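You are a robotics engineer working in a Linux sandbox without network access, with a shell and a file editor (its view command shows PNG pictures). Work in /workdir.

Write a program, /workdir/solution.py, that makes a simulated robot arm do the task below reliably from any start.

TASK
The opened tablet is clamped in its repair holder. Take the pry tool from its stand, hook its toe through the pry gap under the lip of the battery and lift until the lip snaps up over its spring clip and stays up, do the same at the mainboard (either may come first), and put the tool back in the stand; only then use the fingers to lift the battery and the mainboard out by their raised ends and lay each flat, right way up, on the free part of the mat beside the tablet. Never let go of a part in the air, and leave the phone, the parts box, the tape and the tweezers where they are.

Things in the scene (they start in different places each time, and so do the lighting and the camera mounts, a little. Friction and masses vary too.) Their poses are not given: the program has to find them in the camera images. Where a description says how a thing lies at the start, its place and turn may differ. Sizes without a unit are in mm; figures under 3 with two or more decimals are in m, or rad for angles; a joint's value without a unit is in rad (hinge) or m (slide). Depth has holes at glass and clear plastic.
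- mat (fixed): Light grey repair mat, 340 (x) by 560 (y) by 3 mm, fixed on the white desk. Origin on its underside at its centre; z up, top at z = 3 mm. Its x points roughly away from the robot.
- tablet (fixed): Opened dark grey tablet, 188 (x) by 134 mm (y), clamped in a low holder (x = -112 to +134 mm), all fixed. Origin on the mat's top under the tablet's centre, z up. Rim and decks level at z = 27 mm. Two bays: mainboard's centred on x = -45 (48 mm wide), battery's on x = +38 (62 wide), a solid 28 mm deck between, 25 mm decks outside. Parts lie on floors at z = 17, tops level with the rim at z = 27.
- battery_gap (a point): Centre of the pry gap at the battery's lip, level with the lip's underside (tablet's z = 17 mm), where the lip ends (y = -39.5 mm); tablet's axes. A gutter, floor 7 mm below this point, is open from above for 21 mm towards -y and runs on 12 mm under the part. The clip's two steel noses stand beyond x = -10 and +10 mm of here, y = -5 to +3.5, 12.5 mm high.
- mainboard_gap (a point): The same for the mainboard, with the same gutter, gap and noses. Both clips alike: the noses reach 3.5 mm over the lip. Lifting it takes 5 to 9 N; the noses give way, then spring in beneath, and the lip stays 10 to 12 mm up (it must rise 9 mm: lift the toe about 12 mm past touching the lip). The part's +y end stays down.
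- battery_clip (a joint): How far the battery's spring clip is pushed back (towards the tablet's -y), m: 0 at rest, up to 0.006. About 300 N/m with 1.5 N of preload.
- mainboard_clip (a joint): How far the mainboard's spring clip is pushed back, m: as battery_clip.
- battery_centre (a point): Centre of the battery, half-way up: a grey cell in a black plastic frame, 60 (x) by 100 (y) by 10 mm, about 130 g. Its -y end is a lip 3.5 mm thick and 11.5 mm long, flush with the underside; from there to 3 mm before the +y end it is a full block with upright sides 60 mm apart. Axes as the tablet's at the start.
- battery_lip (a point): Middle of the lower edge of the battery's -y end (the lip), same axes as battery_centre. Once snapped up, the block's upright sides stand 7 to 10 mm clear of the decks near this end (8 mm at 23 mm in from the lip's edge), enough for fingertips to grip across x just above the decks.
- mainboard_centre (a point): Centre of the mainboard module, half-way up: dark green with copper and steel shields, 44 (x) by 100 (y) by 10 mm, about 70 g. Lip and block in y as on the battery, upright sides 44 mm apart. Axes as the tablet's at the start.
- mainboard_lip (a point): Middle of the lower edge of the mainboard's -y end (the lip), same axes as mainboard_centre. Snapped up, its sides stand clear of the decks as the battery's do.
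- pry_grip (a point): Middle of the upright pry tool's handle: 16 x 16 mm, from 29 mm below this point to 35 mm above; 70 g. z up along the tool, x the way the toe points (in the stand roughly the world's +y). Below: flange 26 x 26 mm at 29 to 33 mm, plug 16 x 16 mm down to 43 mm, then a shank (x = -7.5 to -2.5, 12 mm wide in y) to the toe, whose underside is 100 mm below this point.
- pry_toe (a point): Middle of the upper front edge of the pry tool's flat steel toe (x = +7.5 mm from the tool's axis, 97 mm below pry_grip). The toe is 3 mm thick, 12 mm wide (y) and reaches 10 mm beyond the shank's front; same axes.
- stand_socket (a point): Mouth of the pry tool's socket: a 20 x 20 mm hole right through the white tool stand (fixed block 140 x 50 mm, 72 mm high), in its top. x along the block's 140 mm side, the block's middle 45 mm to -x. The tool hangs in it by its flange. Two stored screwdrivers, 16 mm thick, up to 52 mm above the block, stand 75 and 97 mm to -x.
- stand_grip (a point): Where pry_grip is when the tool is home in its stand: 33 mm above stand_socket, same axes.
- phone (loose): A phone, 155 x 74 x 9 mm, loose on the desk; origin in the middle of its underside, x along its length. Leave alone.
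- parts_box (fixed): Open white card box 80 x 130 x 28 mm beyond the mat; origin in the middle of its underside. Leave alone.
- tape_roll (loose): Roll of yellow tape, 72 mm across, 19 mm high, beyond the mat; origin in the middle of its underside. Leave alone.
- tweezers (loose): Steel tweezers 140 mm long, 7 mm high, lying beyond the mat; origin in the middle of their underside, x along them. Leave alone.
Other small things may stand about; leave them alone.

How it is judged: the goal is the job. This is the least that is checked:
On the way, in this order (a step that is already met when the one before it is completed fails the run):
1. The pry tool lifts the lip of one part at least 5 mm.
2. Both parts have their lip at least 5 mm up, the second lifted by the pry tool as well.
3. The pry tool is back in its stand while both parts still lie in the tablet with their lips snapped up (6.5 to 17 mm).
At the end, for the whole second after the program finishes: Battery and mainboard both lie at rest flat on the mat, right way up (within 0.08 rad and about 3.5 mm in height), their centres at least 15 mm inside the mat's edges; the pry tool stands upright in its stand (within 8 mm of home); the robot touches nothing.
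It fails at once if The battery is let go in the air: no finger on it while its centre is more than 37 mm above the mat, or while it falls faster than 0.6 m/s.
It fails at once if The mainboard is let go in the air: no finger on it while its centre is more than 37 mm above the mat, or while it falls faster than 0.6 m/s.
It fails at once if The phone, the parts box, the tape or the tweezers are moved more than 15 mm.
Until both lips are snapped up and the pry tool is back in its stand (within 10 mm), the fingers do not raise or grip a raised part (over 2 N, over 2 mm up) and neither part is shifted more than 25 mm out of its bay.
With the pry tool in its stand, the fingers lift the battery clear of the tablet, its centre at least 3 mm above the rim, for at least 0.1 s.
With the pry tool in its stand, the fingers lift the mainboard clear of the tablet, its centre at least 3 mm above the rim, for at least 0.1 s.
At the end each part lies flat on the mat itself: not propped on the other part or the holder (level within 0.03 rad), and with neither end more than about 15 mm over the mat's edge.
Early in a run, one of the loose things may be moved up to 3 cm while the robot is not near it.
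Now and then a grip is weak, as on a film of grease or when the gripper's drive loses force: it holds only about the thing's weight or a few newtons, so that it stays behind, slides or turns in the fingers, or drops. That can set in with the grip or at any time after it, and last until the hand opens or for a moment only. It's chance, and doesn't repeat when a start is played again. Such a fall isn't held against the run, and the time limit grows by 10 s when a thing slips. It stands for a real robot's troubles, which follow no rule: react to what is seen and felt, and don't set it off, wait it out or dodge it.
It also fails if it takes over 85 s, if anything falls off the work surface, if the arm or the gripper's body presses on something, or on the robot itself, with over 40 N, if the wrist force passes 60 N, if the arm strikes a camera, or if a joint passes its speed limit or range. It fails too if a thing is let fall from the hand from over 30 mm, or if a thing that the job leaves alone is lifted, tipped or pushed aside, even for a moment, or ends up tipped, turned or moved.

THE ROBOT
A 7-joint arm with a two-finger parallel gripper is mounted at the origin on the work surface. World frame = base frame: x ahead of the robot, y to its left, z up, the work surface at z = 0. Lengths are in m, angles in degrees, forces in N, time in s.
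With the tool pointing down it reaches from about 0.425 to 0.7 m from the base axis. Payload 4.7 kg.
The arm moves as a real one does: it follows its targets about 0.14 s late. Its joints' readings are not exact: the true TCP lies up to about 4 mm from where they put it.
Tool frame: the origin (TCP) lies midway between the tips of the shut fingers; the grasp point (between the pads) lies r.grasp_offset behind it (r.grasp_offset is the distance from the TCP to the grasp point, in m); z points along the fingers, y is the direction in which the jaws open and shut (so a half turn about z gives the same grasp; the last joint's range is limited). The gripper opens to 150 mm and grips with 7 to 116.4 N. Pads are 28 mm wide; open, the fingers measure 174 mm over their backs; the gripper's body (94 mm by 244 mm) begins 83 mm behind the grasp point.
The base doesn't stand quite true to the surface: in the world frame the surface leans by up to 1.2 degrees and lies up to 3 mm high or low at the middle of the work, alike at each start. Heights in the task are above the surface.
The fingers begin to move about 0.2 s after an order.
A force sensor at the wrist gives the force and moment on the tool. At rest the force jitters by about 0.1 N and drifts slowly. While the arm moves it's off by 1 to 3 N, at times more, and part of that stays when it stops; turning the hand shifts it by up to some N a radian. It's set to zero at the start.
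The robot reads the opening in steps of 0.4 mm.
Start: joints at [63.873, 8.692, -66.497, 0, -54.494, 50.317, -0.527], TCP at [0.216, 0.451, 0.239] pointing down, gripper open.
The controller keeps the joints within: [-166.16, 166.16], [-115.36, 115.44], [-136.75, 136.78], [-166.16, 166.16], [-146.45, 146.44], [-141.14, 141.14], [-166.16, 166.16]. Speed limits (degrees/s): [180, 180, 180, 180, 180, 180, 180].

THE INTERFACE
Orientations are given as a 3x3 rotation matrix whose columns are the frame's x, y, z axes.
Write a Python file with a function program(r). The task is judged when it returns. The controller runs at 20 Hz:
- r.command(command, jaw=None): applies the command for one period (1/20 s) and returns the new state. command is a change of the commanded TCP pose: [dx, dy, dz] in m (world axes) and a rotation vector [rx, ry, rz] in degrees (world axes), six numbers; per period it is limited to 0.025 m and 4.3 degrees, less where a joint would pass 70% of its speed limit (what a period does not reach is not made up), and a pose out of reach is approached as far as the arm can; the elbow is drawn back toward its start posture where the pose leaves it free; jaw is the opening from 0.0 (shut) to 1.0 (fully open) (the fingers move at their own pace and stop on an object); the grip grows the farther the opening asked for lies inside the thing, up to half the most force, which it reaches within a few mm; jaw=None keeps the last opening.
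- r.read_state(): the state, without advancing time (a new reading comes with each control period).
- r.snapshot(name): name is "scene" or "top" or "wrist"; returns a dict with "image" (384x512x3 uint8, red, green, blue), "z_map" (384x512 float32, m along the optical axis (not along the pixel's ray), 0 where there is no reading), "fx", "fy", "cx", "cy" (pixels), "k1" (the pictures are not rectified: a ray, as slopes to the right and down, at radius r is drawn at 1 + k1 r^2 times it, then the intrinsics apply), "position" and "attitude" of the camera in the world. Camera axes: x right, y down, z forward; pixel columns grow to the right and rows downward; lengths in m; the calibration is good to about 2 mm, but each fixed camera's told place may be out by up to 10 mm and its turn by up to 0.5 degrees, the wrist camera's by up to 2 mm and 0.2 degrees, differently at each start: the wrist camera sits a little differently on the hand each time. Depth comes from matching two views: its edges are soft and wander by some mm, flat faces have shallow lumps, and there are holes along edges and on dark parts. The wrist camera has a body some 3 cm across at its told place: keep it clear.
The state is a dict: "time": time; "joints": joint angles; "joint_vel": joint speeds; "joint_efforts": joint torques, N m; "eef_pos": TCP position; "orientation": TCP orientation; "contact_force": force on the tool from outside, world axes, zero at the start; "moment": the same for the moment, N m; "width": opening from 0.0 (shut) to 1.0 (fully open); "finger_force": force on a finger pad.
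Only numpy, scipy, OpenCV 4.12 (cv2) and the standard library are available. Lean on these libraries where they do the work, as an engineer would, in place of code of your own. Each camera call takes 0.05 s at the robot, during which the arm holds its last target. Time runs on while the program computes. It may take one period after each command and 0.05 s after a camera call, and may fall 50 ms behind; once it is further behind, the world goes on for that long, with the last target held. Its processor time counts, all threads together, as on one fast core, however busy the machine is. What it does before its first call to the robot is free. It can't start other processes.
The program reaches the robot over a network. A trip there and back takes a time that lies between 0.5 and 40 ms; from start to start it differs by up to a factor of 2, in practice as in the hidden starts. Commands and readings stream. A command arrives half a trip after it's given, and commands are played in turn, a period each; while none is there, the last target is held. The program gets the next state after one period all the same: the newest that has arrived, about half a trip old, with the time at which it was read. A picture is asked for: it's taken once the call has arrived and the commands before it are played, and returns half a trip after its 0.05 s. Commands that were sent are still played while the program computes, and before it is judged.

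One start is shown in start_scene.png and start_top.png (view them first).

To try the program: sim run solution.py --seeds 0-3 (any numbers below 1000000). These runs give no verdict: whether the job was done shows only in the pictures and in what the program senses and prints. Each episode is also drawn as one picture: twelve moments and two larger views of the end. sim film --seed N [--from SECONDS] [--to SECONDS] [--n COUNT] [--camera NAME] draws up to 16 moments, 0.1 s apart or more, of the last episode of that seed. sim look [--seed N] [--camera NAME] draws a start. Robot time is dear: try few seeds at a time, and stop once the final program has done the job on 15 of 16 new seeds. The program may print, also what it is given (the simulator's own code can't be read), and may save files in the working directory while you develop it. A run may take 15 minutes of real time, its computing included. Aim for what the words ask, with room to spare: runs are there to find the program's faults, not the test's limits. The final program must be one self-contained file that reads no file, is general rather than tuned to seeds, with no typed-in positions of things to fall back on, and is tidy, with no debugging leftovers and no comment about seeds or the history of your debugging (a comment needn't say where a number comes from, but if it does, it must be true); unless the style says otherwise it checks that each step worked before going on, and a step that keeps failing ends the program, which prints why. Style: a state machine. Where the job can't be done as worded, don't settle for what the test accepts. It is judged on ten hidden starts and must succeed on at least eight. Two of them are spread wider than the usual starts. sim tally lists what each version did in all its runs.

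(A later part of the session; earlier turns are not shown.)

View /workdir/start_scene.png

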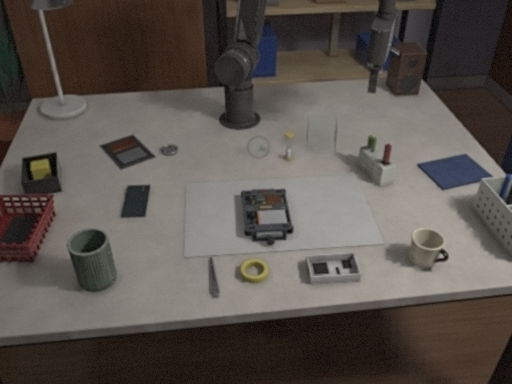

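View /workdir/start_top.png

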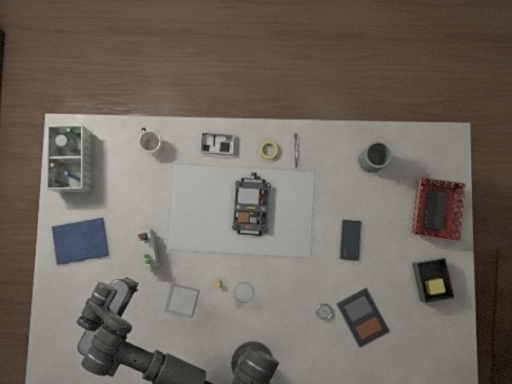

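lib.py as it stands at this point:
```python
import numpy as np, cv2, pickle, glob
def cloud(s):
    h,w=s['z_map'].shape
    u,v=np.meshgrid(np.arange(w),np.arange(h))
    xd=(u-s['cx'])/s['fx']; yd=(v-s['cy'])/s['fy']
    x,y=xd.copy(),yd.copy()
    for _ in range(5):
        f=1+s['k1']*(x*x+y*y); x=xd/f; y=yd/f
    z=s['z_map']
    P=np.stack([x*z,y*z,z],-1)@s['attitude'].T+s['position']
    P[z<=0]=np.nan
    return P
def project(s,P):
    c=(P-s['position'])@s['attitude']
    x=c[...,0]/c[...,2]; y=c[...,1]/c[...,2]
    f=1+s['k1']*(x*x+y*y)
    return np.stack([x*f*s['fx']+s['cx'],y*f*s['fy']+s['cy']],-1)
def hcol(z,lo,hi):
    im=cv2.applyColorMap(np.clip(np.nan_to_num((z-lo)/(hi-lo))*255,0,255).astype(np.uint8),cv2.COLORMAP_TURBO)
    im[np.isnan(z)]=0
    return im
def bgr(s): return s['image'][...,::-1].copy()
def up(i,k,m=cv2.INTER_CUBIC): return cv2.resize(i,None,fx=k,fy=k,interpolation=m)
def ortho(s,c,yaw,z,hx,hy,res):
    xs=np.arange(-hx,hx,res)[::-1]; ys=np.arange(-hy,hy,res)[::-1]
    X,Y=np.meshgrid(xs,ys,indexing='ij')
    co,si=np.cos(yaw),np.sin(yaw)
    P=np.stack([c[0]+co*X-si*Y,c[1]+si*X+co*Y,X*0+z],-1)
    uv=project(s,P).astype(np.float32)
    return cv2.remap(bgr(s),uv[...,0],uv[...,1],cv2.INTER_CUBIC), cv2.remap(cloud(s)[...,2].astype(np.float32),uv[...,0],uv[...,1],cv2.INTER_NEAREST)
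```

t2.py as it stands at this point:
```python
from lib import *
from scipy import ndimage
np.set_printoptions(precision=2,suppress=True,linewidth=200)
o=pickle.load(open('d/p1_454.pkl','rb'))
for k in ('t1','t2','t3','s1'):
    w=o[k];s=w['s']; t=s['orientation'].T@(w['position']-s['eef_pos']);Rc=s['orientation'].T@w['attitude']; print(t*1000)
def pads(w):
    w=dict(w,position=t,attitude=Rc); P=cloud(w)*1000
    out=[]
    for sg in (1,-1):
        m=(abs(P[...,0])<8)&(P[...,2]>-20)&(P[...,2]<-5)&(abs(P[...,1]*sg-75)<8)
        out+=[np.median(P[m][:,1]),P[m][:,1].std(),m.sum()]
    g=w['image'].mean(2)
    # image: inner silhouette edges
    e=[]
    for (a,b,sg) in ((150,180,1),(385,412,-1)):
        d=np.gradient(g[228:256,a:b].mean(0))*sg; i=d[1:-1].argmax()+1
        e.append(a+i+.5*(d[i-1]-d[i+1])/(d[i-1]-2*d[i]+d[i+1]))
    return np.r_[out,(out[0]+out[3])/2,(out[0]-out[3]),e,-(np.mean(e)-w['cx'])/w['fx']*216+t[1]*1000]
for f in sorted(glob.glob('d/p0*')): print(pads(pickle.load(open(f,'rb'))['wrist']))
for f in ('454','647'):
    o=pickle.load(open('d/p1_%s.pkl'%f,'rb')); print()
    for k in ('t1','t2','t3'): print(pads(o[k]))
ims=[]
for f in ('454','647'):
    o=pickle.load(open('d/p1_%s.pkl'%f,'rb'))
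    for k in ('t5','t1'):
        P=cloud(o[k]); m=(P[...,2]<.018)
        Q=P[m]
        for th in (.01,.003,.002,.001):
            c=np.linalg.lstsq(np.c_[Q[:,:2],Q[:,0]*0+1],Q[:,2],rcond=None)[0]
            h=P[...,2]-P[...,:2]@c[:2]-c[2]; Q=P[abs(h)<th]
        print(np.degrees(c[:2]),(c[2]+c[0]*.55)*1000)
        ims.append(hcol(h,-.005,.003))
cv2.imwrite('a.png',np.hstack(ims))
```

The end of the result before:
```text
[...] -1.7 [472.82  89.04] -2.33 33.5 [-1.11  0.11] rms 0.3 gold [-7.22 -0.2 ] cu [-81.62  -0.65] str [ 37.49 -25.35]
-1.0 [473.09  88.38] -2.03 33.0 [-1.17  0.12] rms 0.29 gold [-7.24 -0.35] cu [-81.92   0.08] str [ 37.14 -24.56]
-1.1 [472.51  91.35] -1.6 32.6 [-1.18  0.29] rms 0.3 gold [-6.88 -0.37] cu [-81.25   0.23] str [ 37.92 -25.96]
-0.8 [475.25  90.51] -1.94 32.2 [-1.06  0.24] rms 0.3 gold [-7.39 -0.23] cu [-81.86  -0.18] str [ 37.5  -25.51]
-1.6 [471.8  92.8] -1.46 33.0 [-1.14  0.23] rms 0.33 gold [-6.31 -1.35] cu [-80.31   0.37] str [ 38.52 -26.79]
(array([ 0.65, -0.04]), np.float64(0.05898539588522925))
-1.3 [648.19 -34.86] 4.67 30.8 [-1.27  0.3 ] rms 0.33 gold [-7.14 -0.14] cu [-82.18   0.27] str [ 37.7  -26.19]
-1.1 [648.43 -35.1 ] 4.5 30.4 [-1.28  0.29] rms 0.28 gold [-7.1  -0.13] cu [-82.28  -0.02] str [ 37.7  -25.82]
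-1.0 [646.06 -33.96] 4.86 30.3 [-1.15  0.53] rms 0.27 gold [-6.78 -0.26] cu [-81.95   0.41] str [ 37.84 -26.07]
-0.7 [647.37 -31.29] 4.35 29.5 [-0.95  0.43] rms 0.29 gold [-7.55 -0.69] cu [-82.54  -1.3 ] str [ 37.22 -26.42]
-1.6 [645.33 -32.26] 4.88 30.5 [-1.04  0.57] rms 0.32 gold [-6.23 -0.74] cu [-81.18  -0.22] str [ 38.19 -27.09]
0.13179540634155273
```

```bash
cd /workdir; cat > solution.py <<'E'
"""Pry up a tablet's battery and mainboard, stow the pry tool, and lay both parts on the mat.

Lengths are in m, angles in rad, forces in N.
"""
from dataclasses import dataclass

import cv2
import numpy as np
from scipy import ndimage, optimize
from scipy.spatial.transform import Rotation

PERIOD = 0.05
JAW_SPAN = 0.150

# Tablet, in its own frame.
TABLET_HALF = (0.094, 0.067)
RIM_Z = 0.027
LIP_Z = 0.017
GUTTER_Z = 0.010
LIP_Y = -0.0395
GUTTER_LENGTH = 0.021
STRIP_X = -0.007            # gold strip on the middle deck, centred on y = 0

# Parts. A part's frame lies in the middle of its block's top face.
BLOCK_LENGTH = 0.0855
BLOCK_Y = LIP_Y + 0.0115 + BLOCK_LENGTH / 2
THICKNESS = 0.010
GRIP_Y = 0.0145 - BLOCK_LENGTH / 2

# Pry tool and stand.
STAND_HEIGHT = 0.072
HANDLE = 0.016
HANDLE_TOP = 0.068          # above the stand's top
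HOLD_Z = 0.020              # TCP above the stand's top when the tool is taken
TOOL_LENGTH = 0.067 + HOLD_Z  # TCP to the toe's underside

TRAVEL_Z = 0.225            # a held tool clears the screwdrivers


class StepFailed(Exception):
    """A step went wrong in a way that trying again does not mend."""


# ---------------------------------------------------------------- geometry

def turn(axis, angle):
    return Rotation.from_euler(axis, angle).as_matrix()


@dataclass
class Pose:
    p: np.ndarray
    R: np.ndarray

    @classmethod
    def upright(cls, p, yaw, normal=(0.0, 0.0, 1.0)):
        """The frame at p whose z is the normal and whose x heads along yaw."""
        z = np.asarray(normal) / np.linalg.norm(normal)
        x = np.cross([-np.sin(yaw), np.cos(yaw), 0.0], z)
        x /= np.linalg.norm(x)
        return cls(np.asarray(p, float), np.column_stack([x, np.cross(z, x), z]))

    def __mul__(self, other):
        return Pose(self.world(other.p), self.R @ other.R)

    def inverse(self):
        return Pose(-self.p @ self.R, self.R.T)

    def world(self, points):
        return np.asarray(points) @ self.R.T + self.p

    def local(self, points):
        return (np.asarray(points) - self.p) @ self.R

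    def shifted(self, offset):
        return Pose(self.p + offset, self.R)

    def hand(self, x, y, z, yaw=0.0):
        """The hand pointing down this frame's z, with the jaws along y and the camera towards +x at yaw 0."""
        return self * Pose(np.array([x, y, z]), turn("z", yaw) @ np.diag([-1.0, 1.0, -1.0]))

    @property
    def yaw(self):
        return np.arctan2(self.R[1, 0], self.R[0, 0])

    @property
    def tilt(self):
        return np.arccos(np.clip(self.R[2, 2], -1.0, 1.0))


def fit_plane(points, bands=(0.004, 0.002, 0.001)):
    """Coefficients of z = a x + b y + c, with outliers dropped in narrowing bands."""
    design = np.column_stack([points[:, :2], np.ones(len(points))])
    keep = np.ones(len(points), bool)
    for band in (*bands, np.inf):
        plane = np.linalg.lstsq(design[keep], points[keep, 2], rcond=None)[0]
        keep = np.abs(design @ plane - points[:, 2]) < band
    return plane


def on_plane(plane, xy, yaw):
    return Pose.upright([*xy, plane @ [*xy, 1.0]], yaw, [-plane[0], -plane[1], 1.0])


def inside(points, centre, half):
    return (np.abs(points[..., 0] - centre[0]) < half[0]) & (np.abs(points[..., 1] - centre[1]) < half[1])


def half_turn(angle):
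    """The direction of a line, as an angle within a quarter turn of x."""
    return (angle + np.pi / 2) % np.pi - np.pi / 2


# ---------------------------------------------------------------- seeing

class View:
    """A picture with the world position of each pixel (NaN where there is no depth)."""

    def __init__(self, shot, correction=0.0):
        self.camera = Pose(shot["position"] + correction, shot["attitude"])
        self.matrix = np.array([[shot["fx"], 0, shot["cx"]], [0, shot["fy"], shot["cy"]], [0, 0, 1]])
        self.distortion = np.array([shot["k1"], 0, 0, 0])
        self.colour = shot["image"].astype(np.float32)
        depth = shot["z_map"]
        rows, columns = np.indices(depth.shape, np.float32)
        pixels = np.dstack([columns, rows]).reshape(-1, 1, 2)
        slopes = cv2.undistortPoints(pixels, self.matrix, self.distortion).reshape(*depth.shape, 2)
        near = cv2.dilate(np.uint8((depth > 0) & (depth < 0.15)), np.ones((9, 9)))
        depth = np.where((depth > 0) & (near == 0), depth, np.nan)
        self.points = self.camera.world(np.dstack([slopes * depth[..., None], depth]))

    def rectify(self, image, points):
        """The image's values where the given grid of world points is drawn."""
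        x, y, z = np.moveaxis(self.camera.local(points), -1, 0)
        scale = (1 + self.distortion[0] * (x * x + y * y) / z ** 2) / z
        u = self.matrix[0, 0] * x * scale + self.matrix[0, 2]
        v = self.matrix[1, 1] * y * scale + self.matrix[1, 2]
        return cv2.remap(np.float32(image), np.float32(u), np.float32(v), cv2.INTER_LINEAR, borderValue=np.nan)


def grid(xs, ys, z):
    return np.stack(np.broadcast_arrays(xs[:, None], ys[None, :], z), axis=-1)


def orangeness(colour):
    return (colour[..., 0] - colour[..., 2]) / (colour.sum(axis=-1) + 30)


def blobs(mask, points, least):
    """Each solid patch of the mask as (pixels, centre, direction, side lengths)."""
    mask = cv2.morphologyEx(np.uint8(mask), cv2.MORPH_CLOSE, np.ones((3, 3)))
    mask = cv2.morphologyEx(np.uint8(ndimage.binary_fill_holes(mask)), cv2.MORPH_OPEN, np.ones((5, 5)))
    count, labels, stats, _ = cv2.connectedComponentsWithStats(mask)
    for label in range(1, count):
        if stats[label, cv2.CC_STAT_AREA] >= least:
            pixels = labels == label
            xy = points[pixels][:, :2]
            variances, axes = np.linalg.eigh(np.cov(xy.T))
            yield pixels, xy.mean(axis=0), half_turn(np.arctan2(axes[1, 1], axes[0, 1])), np.sqrt(12 * variances[::-1])


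def desk_grid(z):
    return grid(np.arange(0.15, 0.95, 0.003), np.arange(-0.7, 0.7, 0.003), z)


def spot_tablet(view):
    """Rough tablet frame from the top camera: the low dark patch of its size with copper in it."""
    points = desk_grid(RIM_Z)
    colour = view.rectify(view.colour, points)
    height = view.rectify(view.points[..., 2], points)
    grey, orange = colour.mean(axis=-1), orangeness(colour)
    found = []
    for pixels, centre, yaw, size in blobs(grey < 0.65 * np.nanmedian(grey), points, 1500):
        misfit = np.abs(size - [0.215, 0.137]).sum()
        copper = np.mean(orange[pixels] > np.nanmedian(orange) + 0.06)
        if misfit < 0.08 and 0.01 < copper < 0.3 and np.mean(height[pixels] > 0.07) < 0.1:
            found.append((misfit, Pose.upright([*centre, 0.003], yaw)))
    return min(found, key=lambda item: item[0])[1] if found else None


def spot_stand(view):
    """Rough socket frame from the top camera: the bright block of the stand's size and height."""
    points = desk_grid(STAND_HEIGHT)
    grey = view.rectify(view.colour.mean(axis=-1), points)
    height = view.rectify(view.points[..., 2], points)
    found = []
    for pixels, centre, yaw, size in blobs((height > 0.045) & (height < 0.14), points, 250):
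        misfit = np.abs(size - [0.132, 0.050]).sum()
        if misfit < 0.045 and np.nanmedian(grey[pixels]) > 0.65 * np.nanmedian(grey):
            found.append((misfit, Pose.upright([*centre, STAND_HEIGHT], yaw) * Pose.upright([0.045, 0, 0], 0.0)))
    return min(found, key=lambda item: item[0])[1] if found else None


def jaw_offset(view, hand):
    """How far along the hand's y the camera sees the middle of the fully open jaws."""
    x, y, z = np.moveaxis(hand.local(view.points), -1, 0)
    pads = (np.abs(x) < 0.008) & (z > -0.020) & (z < -0.005)
    sides = [y[pads & (np.abs(y - side * JAW_SPAN / 2) < 0.008)] for side in (1, -1)]
    return np.mean([np.median(side) for side in sides]) if min(map(len, sides)) > 30 else None


def measure_socket(view, rough):
    """Frame on the stand's top under the tool's handle, or None if no tool stands there."""
    points = view.points[inside(rough.local(view.points), (-0.03, 0), (0.13, 0.11))]
    desk = points[np.abs(points[:, 2]) < 0.015]
    if len(desk) < 2000:
        return None
    desk = on_plane(fit_plane(desk[::5]), rough.p[:2], rough.yaw)
    points = desk.local(points)
    block = points[inside(points, (-0.03, 0), (0.09, 0.06)) & (np.abs(points[:, 2] - STAND_HEIGHT) < 0.006)]
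    if len(block) < 1000:
        return None
    top = np.median(block[:, 2])
    handle = points[inside(points, (0, 0), (0.045, 0.045)) & (np.abs(points[:, 2] - top - HANDLE_TOP) < 0.005)]
    if len(handle) < 100:
        return None
    block = block[np.abs(block[:, 2] - top) < 0.002]

    def width(yaw):
        return np.ptp(np.percentile(block[:, :2] @ [-np.sin(yaw), np.cos(yaw)], [1, 99]))

    yaw = optimize.minimize_scalar(width, bounds=(-0.5, 0.5)).x
    return desk * Pose.upright([*np.median(handle[:, :2], axis=0), top], yaw)


def measure_tablet(view, rough, parts):
    """Tablet frame from the outline of its top face, with its place refined on the gold strip."""
    points = view.points[inside(rough.local(view.points), (0, 0), (0.14, 0.11))]
    points = points[points[:, 2] < 0.05]
    deck = points[inside(rough.local(points), (0, 0), (0.07, 0.045))]
    if len(deck) < 2000:
        return None
    top = on_plane(fit_plane(deck[np.abs(deck[:, 2] - np.median(deck[:, 2])) < 0.004]), rough.p[:2], rough.yaw)
    points, eye = top.local(points), top.local(view.camera.p)
    level = np.clip(1 + (points[:, 2] + 0.0025) / 0.002, 0, 1)
    xy = (eye + (points - eye) * (eye[2] / (eye[2] - points[:, 2:])))[:, :2]

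    def placed(fit, xy):
        return (xy - fit[:2]) @ turn("z", fit[2])[:2, :2]

    def outside(xy):
        def box(centre, half):
            return np.maximum(np.abs(xy[:, 0] - centre[0]) - half[0], np.abs(xy[:, 1] - centre[1]) - half[1])
        ends = LIP_Y - GUTTER_LENGTH, BLOCK_Y - BLOCK_LENGTH / 2
        gaps = [-box((part.bay_x, np.mean(ends)), (part.bay_width / 2, np.ptp(ends) / 2)) for part in parts]
        return np.maximum.reduce([box((0, 0), TABLET_HALF), *gaps])

    fit = np.zeros(4)       # x, y, yaw, and how far soft depth edges shift the outline
    for softness, stride in ((0.008, 13), (0.003, 5), (0.001, 2)):
        here = placed(fit, xy)
        x, y = np.abs(here.T)
        plain = (x < 0.080) | ((y > 0.040) & (y < 0.052))       # away from the holder's jaws and corners
        edge = np.flatnonzero(plain & (np.abs(outside(here)) < 4 * softness))[::stride]
        result = optimize.least_squares(
            lambda f: 0.5 - 0.5 * np.tanh((outside(placed(f, xy[edge])) - f[3]) / softness) - level[edge],
            fit, x_scale=[1, 1, 10, 1], max_nfev=12)
        fit = result.x
    if abs(fit[3]) > 0.003 or np.mean(result.fun ** 2) > 0.16:
        return None
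    tablet = top * Pose.upright([*fit[:2], -RIM_Z], fit[2])

    step = 0.0003
    patch = grid(STRIP_X + np.arange(-0.009, 0.009, step), np.arange(-0.026, 0.026, step), RIM_Z)
    orange = orangeness(view.rectify(view.colour, tablet.world(patch)))
    strip = patch[orange > np.mean(np.percentile(orange, [20, 85]))]
    if abs(len(strip) * step ** 2 / (0.009 * 0.037) - 1) < 0.25:
        tablet = tablet * Pose.upright(strip.mean(axis=0) - [STRIP_X, 0, RIM_Z], 0.0)
    return tablet


def top_face(view, guess, width):
    """A part's frame moved from the guess onto the face seen there, or None if there is no such face."""
    points = guess.local(view.points)
    points = points[inside(points, (0, 0), (width / 2 - 0.006, BLOCK_LENGTH / 2 - 0.006))
                    & (np.abs(points[..., 2]) < 0.04)]
    if len(points) < 400:
        return None
    face = on_plane(fit_plane(points), (0, 0), 0.0)
    return guess * face if np.mean(np.abs(face.local(points)[:, 2]) < 0.002) > 0.7 else None


def appearance(view, frame, half, cell):
    """Plan view, on the frame's x-y grid, of the colours of whatever stands on the mat."""
    points = frame.local(view.points)
    seen = inside(points, (0, 0), half) & (points[..., 2] > 0.005) & (points[..., 2] < 0.07)
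    colour = view.colour[seen]
    grey = colour.mean(axis=-1) / np.median(view.colour[:150:4, ::4])
    green = (colour[:, 1] - (colour[:, 0] + colour[:, 2]) / 2) / (colour.sum(axis=-1) + 30)
    shape = tuple(np.int32(np.round(2 * np.array(half) / cell)) + 1)
    index = np.ravel_multi_index(np.int32(np.round((points[seen][:, :2] + half) / cell)).T, shape)
    layers = [np.bincount(index, values, shape[0] * shape[1]).reshape(shape)
              for values in (np.minimum(grey, 1.3), 6 * orangeness(colour), 6 * green, None)]
    layers = cv2.GaussianBlur(np.float32(np.dstack(layers)), (0, 0), 0.7)
    return layers[..., :3] / np.maximum(layers[..., 3:], 0.3 * np.median(layers[..., 3].flat[index[::9]]))


def match_part(view, part, around, reach, yaws, cell):
    """Best match of the part's learnt looks within reach of a frame on the mat: (score, frame)."""
    half = (reach + 0.06, reach + 0.06)
    plan = appearance(view, around, half, cell)
    template = part.looks[cell]
    middle = (len(plan) - 1) / 2
    best = (-1.0, None)
    for yaw in yaws:
        turned = cv2.warpAffine(plan, cv2.getRotationMatrix2D((middle, middle), -np.degrees(yaw), 1), plan.shape[:2])
        scores = cv2.matchTemplate(turned, template, cv2.TM_CCOEFF_NORMED)
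        if scores.max() > best[0]:
            corner = np.array(np.unravel_index(scores.argmax(), scores.shape))
            xy = (corner + (np.array(template.shape[:2]) - 1) / 2 - middle) * cell
            best = (scores.max(), around * Pose.upright(turn("z", yaw) @ [*xy, 0], yaw))
    return best


COARSE, FINE = 0.003, 0.001


def learn_looks(view, tablet, part):
    frame = tablet * Pose.upright([part.bay_x, BLOCK_Y, 0], 0.0)
    half = np.array([part.width, BLOCK_LENGTH]) / 2 + 0.004
    part.looks = {cell: appearance(view, frame, np.round(half / cell) * cell, cell) for cell in (COARSE, FINE)}


def locate_part(view, tablet, part, reach=0.0):
    """The part's frame: near where it was last known, else at any turn within reach of there."""
    known = tablet.inverse() * part.pose
    around = tablet * Pose.upright([*known.p[:2], 0], known.yaw)
    fine_yaws = np.radians(np.arange(-6, 6.1, 1.5))
    score, frame = match_part(view, part, around, 0.0, fine_yaws, FINE)
    print("match", part.name, score)
    if score < 0.7 and reach:
        _, around = match_part(view, part, around, reach, np.radians(np.arange(0, 360, 8)), COARSE)
        score, frame = match_part(view, part, around, 0.0, fine_yaws, FINE)
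    if score < 0.55:
        return None
    return top_face(view, frame * Pose.upright([0, 0, RIM_Z], 0.0), part.width)


def free_mat(view, tablet):
    """Grid in the tablet's frame, and for each of its points whether bare mat is seen there."""
    points = tablet.local(view.points)
    bare = ~inside(points, (0.011, 0), (0.135, 0.085)) & (np.abs(points[..., 2]) < 0.007)
    plane = fit_plane(points[bare & inside(points, (0, 0), (0.10, 0.15))])
    bare &= np.abs(points[..., 2] - points[..., :2] @ plane[:2] - plane[2]) < 0.0012
    plane = fit_plane(points[bare][::5], (0.001,))
    height = points[..., 2] - points[..., :2] @ plane[:2] - plane[2]
    height = cv2.medianBlur(np.float32(np.nan_to_num(height, nan=1.0)), 5)
    cells = grid(np.arange(-0.2, 0.2, 0.004), np.arange(-0.36, 0.36, 0.004), 0.0)
    free = np.abs(view.rectify(height, tablet.world(cells))) < 0.0017
    return cells, ndimage.binary_closing(free)


# ---------------------------------------------------------------- moving

class Arm:
    """Smooth and guarded moves on top of the robot's stream of small steps."""

    def __init__(self, robot):
        self.robot = robot
        self.state = robot.read_state()
        self.target = self.pose
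        self.jaw = 1.0
        self.forces = [self.state["contact_force"]]
        self.camera_offset = 0.0

    @property
    def pose(self):
        return Pose(self.state["eef_pos"], self.state["orientation"])

    @property
    def opening(self):
        return self.state["width"] * JAW_SPAN

    def force(self, count=1):
        return np.mean(self.forces[-count:], axis=0)

    def step(self, target):
        rotation = Rotation.from_matrix(target.R @ self.target.R.T).as_rotvec(degrees=True)
        self.state = self.robot.command(np.concatenate([target.p - self.target.p, rotation]), self.jaw)
        self.target = target
        self.forces.append(self.state["contact_force"])

    def wait(self, seconds):
        for _ in range(round(seconds / PERIOD)):
            self.step(self.target)

    def path(self, goals, speed, ramp):
        """Poses, one a period, along straight lines through the goals, with ends and corners rounded."""
        start = self.target
        knots = np.array([[*pose.p, *Rotation.from_matrix(pose.R @ start.R.T).as_rotvec()]
                          for pose in (start, *goals)])
        legs = np.diff(knots, axis=0)
        times = np.maximum(np.linalg.norm(legs[:, :3], axis=1) / speed, np.linalg.norm(legs[:, 3:], axis=1) / 1.3)
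        times = np.concatenate([[0], np.cumsum(times + 1e-6)]) / PERIOD
        window = np.hanning(round(ramp / PERIOD) + 3)[1:-1]
        ticks = np.arange(2 - len(window), np.ceil(times[-1]) + len(window))
        rows = np.column_stack([np.convolve(np.interp(ticks, times, column), window / window.sum(), "valid")
                                for column in knots.T])
        return [Pose(row[:3], Rotation.from_rotvec(row[3:]).as_matrix() @ start.R) for row in rows]

    def move(self, *goals, speed=0.35, ramp=0.45):
        for pose in self.path(goals, speed, ramp):
            self.step(pose)

    def settle(self, trim=False):
        """Wait for the arm to stand; with trim, make up what it then lacks of its target."""
        self.wait(0.15)
        for _ in range(20):
            before = self.pose.p
            self.step(self.target)
            if np.linalg.norm(self.pose.p - before) < (0.0001 if trim else 0.0004):
                break
        if trim:
            goal, self.target = self.target, self.pose
            self.move(goal, ramp=0.1)

    def feel(self, goal, speed, limit, rest=None):
        """Move to the goal unless the force changes by more than the limit; True if it did."""
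        rest = self.force(3) if rest is None else rest
        for pose in self.path([goal], speed, 0.15) + [goal] * 4:
            self.step(pose)
            if np.linalg.norm(self.force() - rest) > limit:
                self.step(Pose(self.pose.p, goal.R))
                return True
        return False

    def set_jaw(self, opening):
        self.jaw = opening / JAW_SPAN

    def work_jaw(self, opening):
        """Open or shut the fingers and wait until they stand."""
        self.set_jaw(opening)
        self.wait(0.3)
        for _ in range(20):
            before = self.opening
            self.wait(0.1)
            if abs(self.opening - before) < 0.0006:
                break

    def look(self):
        return View(self.robot.snapshot("wrist"), -self.camera_offset * self.pose.R[:, 1])


# ---------------------------------------------------------------- the job

@dataclass
class Part:
    name: str
    bay_x: float
    bay_width: float
    width: float
    looks: dict = None      # plan views, learnt while it lies in its bay
    pose: Pose = None       # where it was last seen or put
    raised: bool = False
    laid: bool = False


class Job:
    """The state machine: each state is a method that returns the next state."""

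    def __init__(self, robot):
        self.robot = robot
        self.arm = Arm(robot)
        self.parts = [Part("mainboard", -0.045, 0.048, 0.044), Part("battery", 0.038, 0.062, 0.060)]
        self.part = None
        self.tablet = None
        self.socket = None
        self.mat = None
        self.failures = {}

    def run(self):
        state = self.survey
        while state:
            print(f"{self.arm.state['time']:5.1f} s  {state.__name__}")
            state = state()

    def retry(self, state, why, limit=3):
        """Go on with the given state, unless this failure has come too often."""
        self.failures[why] = self.failures.get(why, 0) + 1
        if self.failures[why] > limit:
            raise StepFailed(why)
        print(f"         {why}")
        return state

    def rise(self):
        return Pose(np.array([*self.arm.target.p[:2], max(TRAVEL_Z, self.arm.target.p[2])]), self.arm.target.R)

    def survey(self):
        view = View(self.robot.snapshot("top"))
        self.tablet = self.tablet or spot_tablet(view)
        self.socket = spot_stand(view)
        if not self.tablet:
            return self.retry(self.survey, "the tablet is not seen")
        if not self.socket:
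            self.arm.move(self.tablet.hand(-0.05, 0, TRAVEL_Z))
            return self.retry(self.survey, "the stand is not seen")
        self.arm.move(self.socket.hand(-0.075, -0.02, TRAVEL_Z - STAND_HEIGHT), self.socket.hand(-0.075, -0.02, 0.09))
        return self.calibrate

    def calibrate(self):
        self.arm.settle(trim=True)
        offset = jaw_offset(self.arm.look(), self.arm.pose)
        if offset is None:
            return self.retry(self.calibrate, "the finger pads are not seen")
        self.arm.camera_offset = offset
        print(offset)
        return self.find_tool

    def find_tool(self):
        socket = measure_socket(self.arm.look(), self.socket)
        if not socket:
            return self.retry(self.find_tool, "the pry tool is not seen in its stand")
        print(self.socket.p, self.socket.yaw, socket.p, socket.yaw, socket.R[:, 2])
        self.socket = socket
        return self.take_tool

    def take_tool(self):
        arm = self.arm
        arm.set_jaw(0.04)
        arm.move(self.socket.hand(0, 0, 0.09), self.socket.hand(0, 0, HOLD_Z), speed=0.2, ramp=0.3)
        arm.settle(trim=True)
        arm.work_jaw(0.0)
        arm.wait(0.2)
        arm.move(self.socket.hand(0, 0, TRAVEL_Z - STAND_HEIGHT), speed=0.15)
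        arm.look()
        return self.find_gaps

    def find_gaps(self):
        arm = self.arm
        arm.move(self.tablet.hand(-0.05, -0.06, TRAVEL_Z - 0.02), self.tablet.hand(-0.05, -0.06, TOOL_LENGTH + 0.05))
        arm.settle()
        view = arm.look()
        tablet = measure_tablet(view, self.tablet, self.parts)
        if not tablet:
            return self.retry(self.find_gaps, "the tablet's outline does not fit")
        print(self.tablet.p, self.tablet.yaw, tablet.p, tablet.yaw, tablet.R[:, 2])
        self.tablet = tablet
        for part in self.parts:
            learn_looks(view, tablet, part)
            part.pose = tablet * Pose.upright([part.bay_x, BLOCK_Y, RIM_Z], 0.0)
        return self.pry

    def pry(self):
        arm = self.arm
        part = next(part for part in self.parts if not part.raised)

        def toe(y, z):
            return self.tablet.hand(part.bay_x, LIP_Y - GUTTER_LENGTH / 2 + y, z + TOOL_LENGTH)

        arm.move(toe(0, 0.045), toe(0, 0.033), speed=0.2, ramp=0.3)
        arm.settle(trim=True)
        arm.look()
        hit = arm.feel(toe(0, GUTTER_Z - 0.004), 0.012, 3.0)
        floor = self.tablet.local(arm.pose.p)[2] - TOOL_LENGTH
        print(hit, floor)
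        if not hit or abs(floor - GUTTER_Z) > 0.004:
            raise StepFailed("floor")
        arm.move(toe(0, floor + 0.002), speed=0.03, ramp=0.1)
        arm.wait(0.2)
        print(arm.feel(toe(0.011, floor + 0.002), 0.015, 4.0))
        print(arm.feel(toe(0.011, floor + 0.016), 0.012, 20.0))
        arm.move(toe(0.011, floor + 0.012), toe(0, floor + 0.012), speed=0.03, ramp=0.15)
        arm.move(toe(0, 0.05), speed=0.06, ramp=0.2)
        arm.settle()
        face = top_face(arm.look(), part.pose, part.width)
        print((self.tablet.inverse() * face).p, (self.tablet.inverse() * face).tilt)
        part.pose = face
        part.raised = True
        return self.stow_tool if all(part.raised for part in self.parts) else self.pry

    def stow_tool(self):
        arm = self.arm
        arm.move(self.rise(), self.socket.hand(0, 0, TRAVEL_Z - STAND_HEIGHT), self.socket.hand(0, 0, TOOL_LENGTH + 0.006))
        arm.settle(trim=True)
        arm.look()
        print(arm.feel(self.socket.hand(0, 0, TOOL_LENGTH - 0.008), 0.015, 4.0))
        print(arm.feel(self.socket.hand(0, 0, HOLD_Z + 0.013), 0.06, 8.0))
        print(arm.feel(self.socket.hand(0, 0, HOLD_Z - 0.003), 0.015, 4.0))
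        z = self.socket.local(arm.pose.p)[2]
        print(z)
        if z > HOLD_Z + 0.003:
            raise StepFailed("stow")
        arm.work_jaw(0.04)
        arm.move(self.socket.hand(0, 0, 0.10), self.socket.hand(-0.075, -0.02, 0.10), speed=0.2, ramp=0.3)
        arm.settle()
        print(measure_socket(arm.look(), self.socket).p - self.socket.p)
        arm.move(self.tablet.hand(-0.07, -0.02, TRAVEL_Z))
        arm.settle()
        view = arm.look()
        for part in self.parts:
            part.pose = locate_part(view, self.tablet, part, 0.1)
            print((self.tablet.inverse() * part.pose).p)
        self.mat = free_mat(view, self.tablet)
        arm.move(self.tablet.hand(0, -0.06, 0.07, np.pi / 2))
        arm.settle()
        arm.look()
        return None


def program(r):
    try:
        Job(r).run()
    except StepFailed as failure:
        print(f"Stopped: {failure}")
E
cat > wrap.py <<'E'

import pickle as _pk, sys as _sys, traceback as _tb, os as _os, builtins as _b
np.set_printoptions(precision=4,suppress=True,linewidth=200)
_program=program
class _Rec:
    def __init__(s,r): s.r=r; s.log=[]; s.shots=[]; s.grasp_offset=r.grasp_offset
    def read_state(s): return s.r.read_state()
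    def command(s,c,jaw=None):
        c,jaw=_tamper(s,c,jaw)
        st=s.r.command(c,jaw); s.log.append((np.array(c),jaw,st)); return st
    def snapshot(s,n):
        w=s.r.snapshot(n); s.shots.append(dict(w,name=n,s=s.r.read_state())); return w
def _tamper(s,c,jaw): return c,jaw
_jobs=[]
_init=Job.__init__
def _i(self,r): _init(self,r); _jobs.append(self)
Job.__init__=_i
def program(r):
    rec=_Rec(r)
    try: _program(rec)
    except Exception: print(_tb.format_exc())
    finally:
        j=_jobs[-1]; fr={k:(getattr(j,k).p,getattr(j,k).R) for k in('tablet','socket') if getattr(j,k)}
        name='d/r_%05d.pkl'%(int(rec.shots[0]['position'][2]*1e7)%100000)
        print('dump',name)
        _pk.dump(dict(log=rec.log,shots=rec.shots,**fr),open(name,'wb'))
E
cat > go.sh <<'E'
cat solution.py wrap.py $2 > dev.py; sim run dev.py --seeds $1
E
sh go.sh 0
```

```text
seed 0: ran (5.69 s, 0.07 s of it while the program computed)
  peaks (forces smoothed over 0.04 s; joint_speed as a share of its limit): {'wrist_N': 5.62, 'joint_speed': 0.65}
  printed:
      0.0 s  survey
      2.3 s  calibrate
    -0.0008165950125124527
      4.0 s  find_tool
             the pry tool is not seen in its stand
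      4.0 s  find_tool
             the pry tool is not seen in its stand
      4.0 s  find_tool
             the pry tool is not seen in its stand
      4.0 s  find_tool
    Stopped: the pry tool is not seen in its stand
    dump d/r_30186.pkl
seed 0 drawn, picture: /workdir/pics/film_19_0.png
1 run
```

```bash
cd /workdir; cat > sh.py <<'E'
import sys
from lib import *
o=pickle.load(open(sys.argv[1],'rb'))
S=[s for s in o['shots'] if s['name']=='wrist']
if len(sys.argv)>2: S=[S[int(i)] for i in sys.argv[2].split(',')]
ims=[]
for i,s in enumerate(S):
    z=cloud(s)[...,2]; a=bgr(s); cv2.putText(a,'%d %.1f'%(i,s['s']['time']),(5,375),0,.7,(0,255,255),2)
    ims.append(np.hstack([a,hcol(z,-.005,.15 if abs(s['position'][1])>.28 else .07)])[:384])
if len(ims)%2: ims.append(ims[0]*0)
cv2.imwrite('a.png',np.vstack([np.hstack(ims[i:i+2]) for i in range(0,len(ims),2)]))
E
python3 sh.py d/r_30186.pkl 0,1; python3 - <<'E'
from lib import *
from solution import *
o=pickle.load(open('d/r_30186.pkl','rb'))
print(o['socket'])
for c,j,s in o['log'][::4]: print(round(s['time'],2),s['eef_pos'].round(4),s['joints'].round(),s['joint_vel'].round())
E
```

View /workdir/a.png

```text
(array([0.79242667, 0.66475714, 0.072     ]), array([[ 0.99591227, -0.09032581,  0.        ],
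       [ 0.09032581,  0.99591227,  0.        ],
       [ 0.        ,  0.        ,  1.        ]]))
0.17 [0.2098 0.4491 0.2301] [ 64.   9. -67.   0. -55.  50.  -1.] [ 0. -1.  2.  0.  1.  1.  0.]
0.38 [0.2116 0.4486 0.2318] [ 64.   9. -67.   0. -55.  51.  -1.] [-5.  5.  9.  0.  4. 12.  3.]
0.57 [0.2427 0.461  0.2356] [ 62.  13. -63.   0. -53.  52.   1.] [-18.  31.  33.  -1.  12.  14.  10.]
0.78 [0.3016 0.4835 0.2347] [ 58.  21. -54.   0. -50.  56.   3.] [-20.  46.  53.  -1.  19.  26.  17.]
0.97 [0.3671 0.5083 0.2339] [ 54.  31. -41.  -0. -46.  63.   7.] [-17.  55.  70.  -1.  26.  41.  21.]
1.18 [0.4337 0.5342 0.234 ] [ 51.  43. -25.  -0. -38.  74.  12.] [-14.  77. 103.  -1.  54.  80.  23.]
1.38 [0.4914 0.5537 0.2304] [ 48.  58.  -7.  -0. -21.  94.  15.] [-10.  43.  39.  -0. 111. 108.  12.]
1.57 [0.5221 0.5531 0.2254] [ 46.  61.  -6.  -0.  -3. 108.  19.] [-7.  7. -6. -1. 41. 21. 24.]
1.77 [0.5445 0.5477 0.2058] [ 45.  63.  -7.  -1.   0. 108.  24.] [-10.   8.   0.  -2.   4. -11.  27.]
1.98 [0.5782 0.5393 0.1784] [ 43.  67.  -4.  -1.   0. 107.  29.] [-9. 31. 34. -2. -0. -5. 21.]
2.17 [0.6048 0.5364 0.1413] [ 42.  68.  -6.  -1.   0. 103.  32.] [ -2. -16. -53.  -1.  -3. -40.   9.]
2.38 [0.6037 0.5411 0.1166] [ 42.  65. -13.  -1.  -2.  96.  33.] [  3.  -6. -11.  -0. -14. -20.   1.]
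2.58 [0.6012 0.5456 0.1159] [ 42.  65. -13.  -1.  -5.  93.  33.] [ -3.  -2.   0.  -0. -13. -11.  -1.]
2.77 [0.6042 0.5403 0.1156] [ 42.  65. -13.  -1.  -7.  91.  33.] [ -1.  -0.   6.  -0. -10.  -8.  -1.]
2.98 [0.6051 0.5428 0.1218] [ 42.  65. -12.  -1.  -9.  90.  33.] [ 1. -0.  5. -0. -8. -5. -0.]
3.17 [0.6026 0.5471 0.1262] [ 42.  65. -11.  -1. -10.  89.  32.] [ 1.  0.  4. -0. -6. -4. -0.]
3.38 [0.6032 0.5461 0.124 ] [ 42.  65. -10.  -1. -11.  89.  32.] [ 1.  2.  3.  0. -5. -3. -0.]
3.58 [0.6036 0.5474 0.1237] [ 42.  66.  -9.  -1. -12.  89.  32.] [-1. 23. 37. -0. 17. 31.  0.]
3.77 [0.6081 0.5477 0.1234] [42. 68. -9. -1. -2. 97. 33.] [ -3.  -0. -12.  -0.  30.  21.   7.]
3.98 [0.6072 0.5404 0.1168] [ 42.  68. -10.  -1.   0. 100.  35.] [-3.  0. -0.  4.  4.  7.  8.]
```

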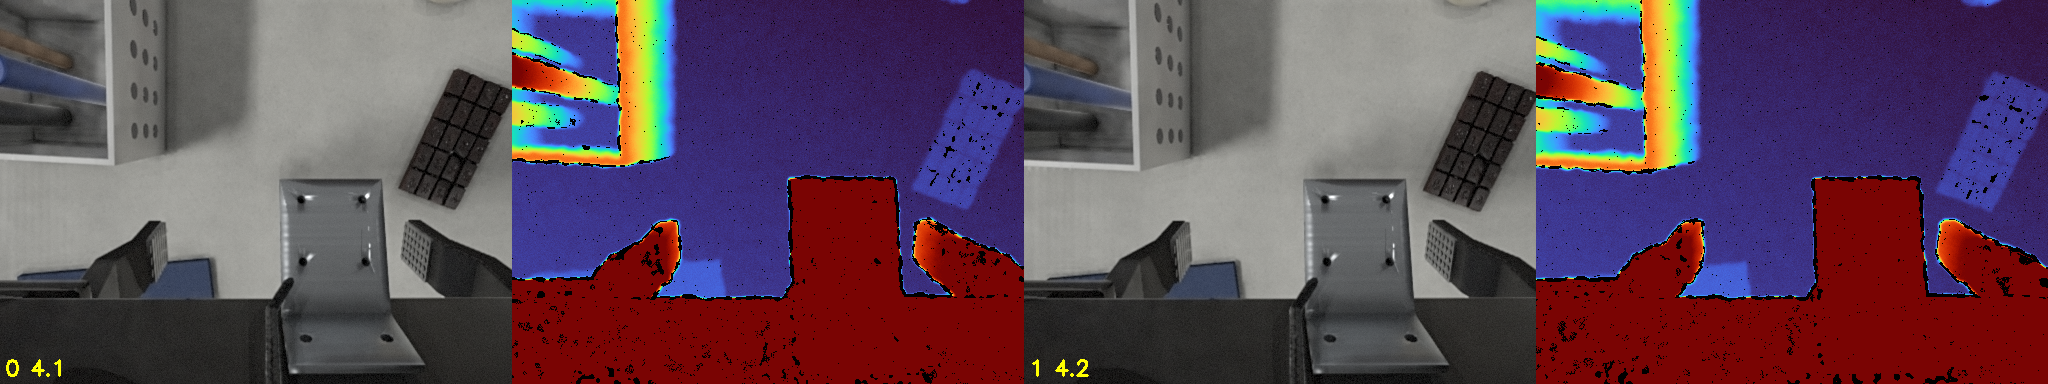

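```bash
cd /workdir; python3 - <<'E'
s=open('solution.py').read()
s=s.replace('''    def rectify(self, image, points):''','''    def rectify(self, image, points, mode=cv2.INTER_LINEAR):''').replace("np.float32(v), cv2.INTER_LINEAR, borderValue","np.float32(v), mode, borderValue")
s=s.replace("height = view.rectify(view.points[..., 2], points)","height = view.rectify(view.points[..., 2], points, cv2.INTER_NEAREST)")
a=s.index("def spot_stand");b=s.index("def jaw_offset")
s=s[:a]+'''def spot_stand(view):
    """Rough socket frame from the top camera: the bright block of the stand's size with a red handle in it."""
    points = desk_grid(STAND_HEIGHT)
    colour = view.rectify(view.colour, points)
    height = view.rectify(view.points[..., 2], points, cv2.INTER_NEAREST)
    grey = colour.mean(axis=-1)
    red = (colour[..., 0] - colour[..., 1]) / (colour.sum(axis=-1) + 30)
    red = red > np.nanmedian(red) + 0.04
    found = []
    for pixels, centre, yaw, size in blobs((height > 0.04) & (height < 0.14), points, 250):
        socket = Pose.upright([*centre, STAND_HEIGHT], yaw) * Pose.upright([SOCKET_X, 0, 0], 0.0)
        misfit = np.abs(size - [0.135, 0.052]).sum()
        handle = np.count_nonzero(red & inside(points, socket.p, (0.04, 0.04)))
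        bright = np.nanmedian(grey[pixels]) > 0.65 * np.nanmedian(grey)
        print(centre, size, handle, bright)
        if misfit < 0.06 and bright and handle > 10 and np.linalg.norm(socket.p[:2]) < REACH:
            found.append((misfit, socket))
    return min(found, key=lambda item: item[0])[1] if found else None


'''+s[b:]
s=s.replace("HANDLE = 0.016","SOCKET_X = 0.045            # from the stand's middle\nHANDLE = 0.016").replace("JAW_SPAN = 0.150","JAW_SPAN = 0.150\nREACH = 0.79")
s=s.replace("TRAVEL_Z = 0.225            # a held tool clears the screwdrivers","TRAVEL_Z = 0.20")
s=s.replace('''        arm.move(self.socket.hand(0, 0, TRAVEL_Z - STAND_HEIGHT), speed=0.15)
        arm.look()''','''        arm.move(self.socket.hand(0, 0, TOOL_LENGTH + 0.018), speed=0.15, ramp=0.25)
        arm.look()''')
s=s.replace("arm.move(self.tablet.hand(-0.05, -0.06, TRAVEL_Z - 0.02), ","arm.move(self.beside_stand(), self.tablet.hand(-0.05, -0.06, TRAVEL_Z - 0.02), ")
s=s.replace("arm.move(self.rise(), self.socket.hand(0, 0, TRAVEL_Z - STAND_HEIGHT), self","arm.move(self.rise(), self.beside_stand(), self.socket.hand(0, 0, TOOL_LENGTH + 0.02), self")
s=s.replace('''    def survey(self):''','''    def beside_stand(self):
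        """A waypoint on the tablet's side of the socket, which keeps a held tool off the screwdrivers."""
        return self.socket.hand(-0.01, np.copysign(0.06, self.socket.local(self.tablet.p)[1]), TRAVEL_Z - STAND_HEIGHT)

    def survey(self):''')
s=s.replace("max(TRAVEL_Z, self","max(TRAVEL_Z - 0.03, self")
open('solution.py','w').write(s)
E
python3 - <<'E'
from lib import *
from solution import *
np.set_printoptions(precision=3,suppress=True)
for f in sorted(glob.glob('d/p0*')):
    v=View(pickle.load(open(f,'rb'))['top']); t=spot_tablet(v); s=spot_stand(v); print('=>',t.p,round(t.yaw,2),s.p,round(s.yaw,2),np.linalg.norm(s.p[:2]).round(3))
for f in ('454','647'):
    o=pickle.load(open('d/p1_%s.pkl'%f,'rb'))
    r=Pose.upright([*o['S'][1],.072],o['S'][2])*Pose.upright([.045,0,0],0)
    for k in ('s1','s2'):
        m=measure_socket(View(o[k]),r); print(r.p,r.yaw,m.p*1000,m.yaw,m.R[:,2])
    parts=[Part("mainboard", -0.045, 0.048, 0.044), Part("battery", 0.038, 0.062, 0.060)]
    for k in ('t5','t3','t1'):
        m=measure_tablet(View(o[k]),Pose.upright([*o['T'][1],0],o['T'][2]),parts); print(m.p*1000,m.yaw,m.R[:,2])
E
```

```text
[ 0.425 -0.449] [0.125 0.046] 51 True
=> [0.455 0.106 0.003] -0.04 [ 0.469 -0.442  0.072] 0.16 0.645
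[0.393 0.469] [0.134 0.059] 52 True
[0.774 0.665] [0.273 0.048] 0 True
[ 0.792 -0.462] [0.125 0.093] 0 True
=> [ 0.648 -0.037  0.003] 0.06 [0.433 0.489 0.072] 0.46 0.654
[ 0.306 -0.662] [0.08 0.05] 145 False
[0.428 0.371] [0.134 0.056] 59 True
[0.756 0.654] [0.228 0.049] 0 True
=> [ 0.596 -0.129  0.003] -0.2 [0.47  0.355 0.072] -0.38 0.588
[ 0.535 -0.403] [0.129 0.053] 74 True
[0.794 0.664] [0.258 0.038] 0 True
[ 0.772 -0.432] [0.069 0.037] 0 False
[ 0.833 -0.486] [0.079 0.046] 0 False
=> [0.512 0.015 0.003] -0.33 [ 0.575 -0.423  0.072] -0.47 0.714
[0.566 0.317] [0.139 0.041] 29 True
[0.72  0.655] [0.173 0.03 ] 0 True
[ 0.773 -0.428] [0.076 0.034] 0 False
=> [ 0.561 -0.079  0.003] 0.08 [0.61  0.326 0.072] 0.21 0.692
[ 0.298 -0.673] [0.058 0.042] 25 True
[ 0.434 -0.427] [0.137 0.057] 68 True
[0.766 0.661] [0.219 0.04 ] 0 True
[ 0.755 -0.418] [0.088 0.037] 0 True
[ 0.807 -0.483] [0.096 0.035] 0 False
=> [ 0.45  -0.08   0.003] -0.27 [ 0.478 -0.416  0.072] 0.24 0.634
[ 0.31  -0.677] [0.053 0.044] 0 True
[0.445 0.472] [0.125 0.057] 49 True
[0.759 0.662] [0.287 0.056] 0 True
[ 0.817 -0.492] [0.088 0.036] 0 False
=> [0.518 0.064 0.003] -0.02 [0.49  0.465 0.072] -0.16 0.675
[ 0.317 -0.67 ] [0.059 0.039] 127 True
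[ 0.539 -0.306] [0.121 0.052] 64 True
[ 0.771 -0.427] [0.092 0.038] 0 False
[0.868 0.675] [0.084 0.035] 0 True
=> [0.618 0.116 0.003] -0.26 [ 0.582 -0.295  0.072] 0.24 0.653
[ 0.439 -0.486] [0.138 0.059] 66 True
[0.764 0.669] [0.262 0.048] 0 True
[0.853 0.43 ] [0.061 0.043] 0 True
=> [ 0.546 -0.115  0.003] -0.3 [ 0.482 -0.472  0.072] 0.31 0.675
[ 0.296 -0.68 ] [0.056 0.045] 0 True
[0.373 0.497] [0.142 0.056] 45 True
[0.75  0.664] [0.256 0.042] 0 True
[ 0.781 -0.453] [0.107 0.091] 0 False
=> [ 0.546 -0.003  0.003] -0.29 [0.416 0.51  0.072] 0.3 0.658
[0.482 0.499] [0.13  0.052] 63 True
[0.781 0.669] [0.245 0.039] 0 True
[ 0.799 -0.443] [0.14  0.093] 0 False
=> [0.544 0.055 0.003] -0.26 [0.526 0.488 0.072] -0.25 0.718
[ 0.319 -0.675] [0.065 0.052] 0 True
[ 0.397 -0.437] [0.145 0.057] 52 True
[ 0.513 -0.086] [0.168 0.095] 0 False
[0.779 0.668] [0.241 0.045] 0 True
[ 0.829 -0.471] [0.09  0.048] 0 False
[0.861 0.447] [0.079 0.041] 0 True
=> [ 0.517 -0.109  0.003] 0.05 [ 0.442 -0.437  0.072] -0.0 0.622
[ 0.292 -0.658] [0.103 0.047] 0 True
[0.426 0.495] [0.122 0.062] 29 True
[ 0.471 -0.115] [0.167 0.08 ] 17 True
[0.755 0.671] [0.258 0.048] 0 True
[0.847 0.439] [0.075 0.042] 0 True
=> [ 0.496 -0.129  0.003] -0.15 [0.465 0.517 0.072] 0.52 0.695
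[ 0.469 -0.441  0.072] 0.21189853326078756 [ 478.266 -464.331   74.969] 0.19991662786737685 [ 0.015 -0.006  1.   ]
[ 0.469 -0.441  0.072] 0.21189853326078756 [ 478.511 -464.426   74.66 ] 0.2106918249394402 [ 0.015 -0.006  1.   ]
[471.233  92.648   6.055] -0.02474202320963712 [ 0.019 -0.006  1.   ]
[472.5    91.091   5.618] -0.027804825184612685 [ 0.02  -0.007  1.   ]
[472.618  88.558   6.544] -0.04406818921785828 [ 0.02  -0.003  1.   ]
[0.437 0.483 0.072] 0.28918864547285267 [419.628 486.429  75.664] 0.40663288752337134 [ 0.022 -0.004  1.   ]
[0.437 0.483 0.072] 0.28918864547285267 [419.743 486.392  75.502] 0.39910501565600914 [ 0.022 -0.005  1.   ]
[644.564 -32.243   3.52 ] 0.08483080717761213 [ 0.02  -0.012  1.   ]
[645.497 -33.996   3.234] 0.0863095310022726 [ 0.02 -0.01  1.  ]
[647.552 -35.015   3.774] 0.0813059966566436 [ 0.022 -0.006  1.   ]
```

```bash
cd /workdir; python3 - <<'E'
s=open('solution.py').read()
s=s.replace("        print(centre, size, handle, bright)\n","        tall = np.nanmedian(height[pixels]) > 0.052\n").replace("and bright and handle","and bright and tall and handle")
open('solution.py','w').write(s)
E
sh go.sh 0
```

```text
seed 0: ran (31.57 s, 0.16 s of it while the program computed)
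  peaks (forces smoothed over 0.04 s; joint_speed as a share of its limit): {'wrist_N': 31.22, 'joint_speed': 0.28}
  printed:
      0.0 s  survey
      1.3 s  calibrate
    -0.0010444656236823016
      2.6 s  find_tool
    [0.441  0.4871 0.072 ] 0.35298848450300113 [0.4202 0.4877 0.0755] 0.4030013693601796 [ 0.022  -0.0045  0.9997]
      2.6 s  take_tool
      5.8 s  find_gaps
    [ 0.6477 -0.0372  0.003 ] 0.0634062536724973 [ 0.6455 -0.0325  0.0037] 0.08751424034429248 [ 0.0205 -0.0112  0.9997]
      8.7 s  pry
    True 0.008402781651018723
    False
    False
    [-0.045   0.0148  0.0272] 0.0050073629834834765
     17.1 s  pry
    True 0.008722106079326677
    True
    False
    [0.038  0.0147 0.0272] 0.0036446621246060775
     25.6 s  stow_tool
    True
    True
    True
    0.08189669682436826
    Stopped: stow
    dump d/r_30186.pkl
seed 0 drawn, picture: /workdir/pics/film_20_0.png
1 run
```

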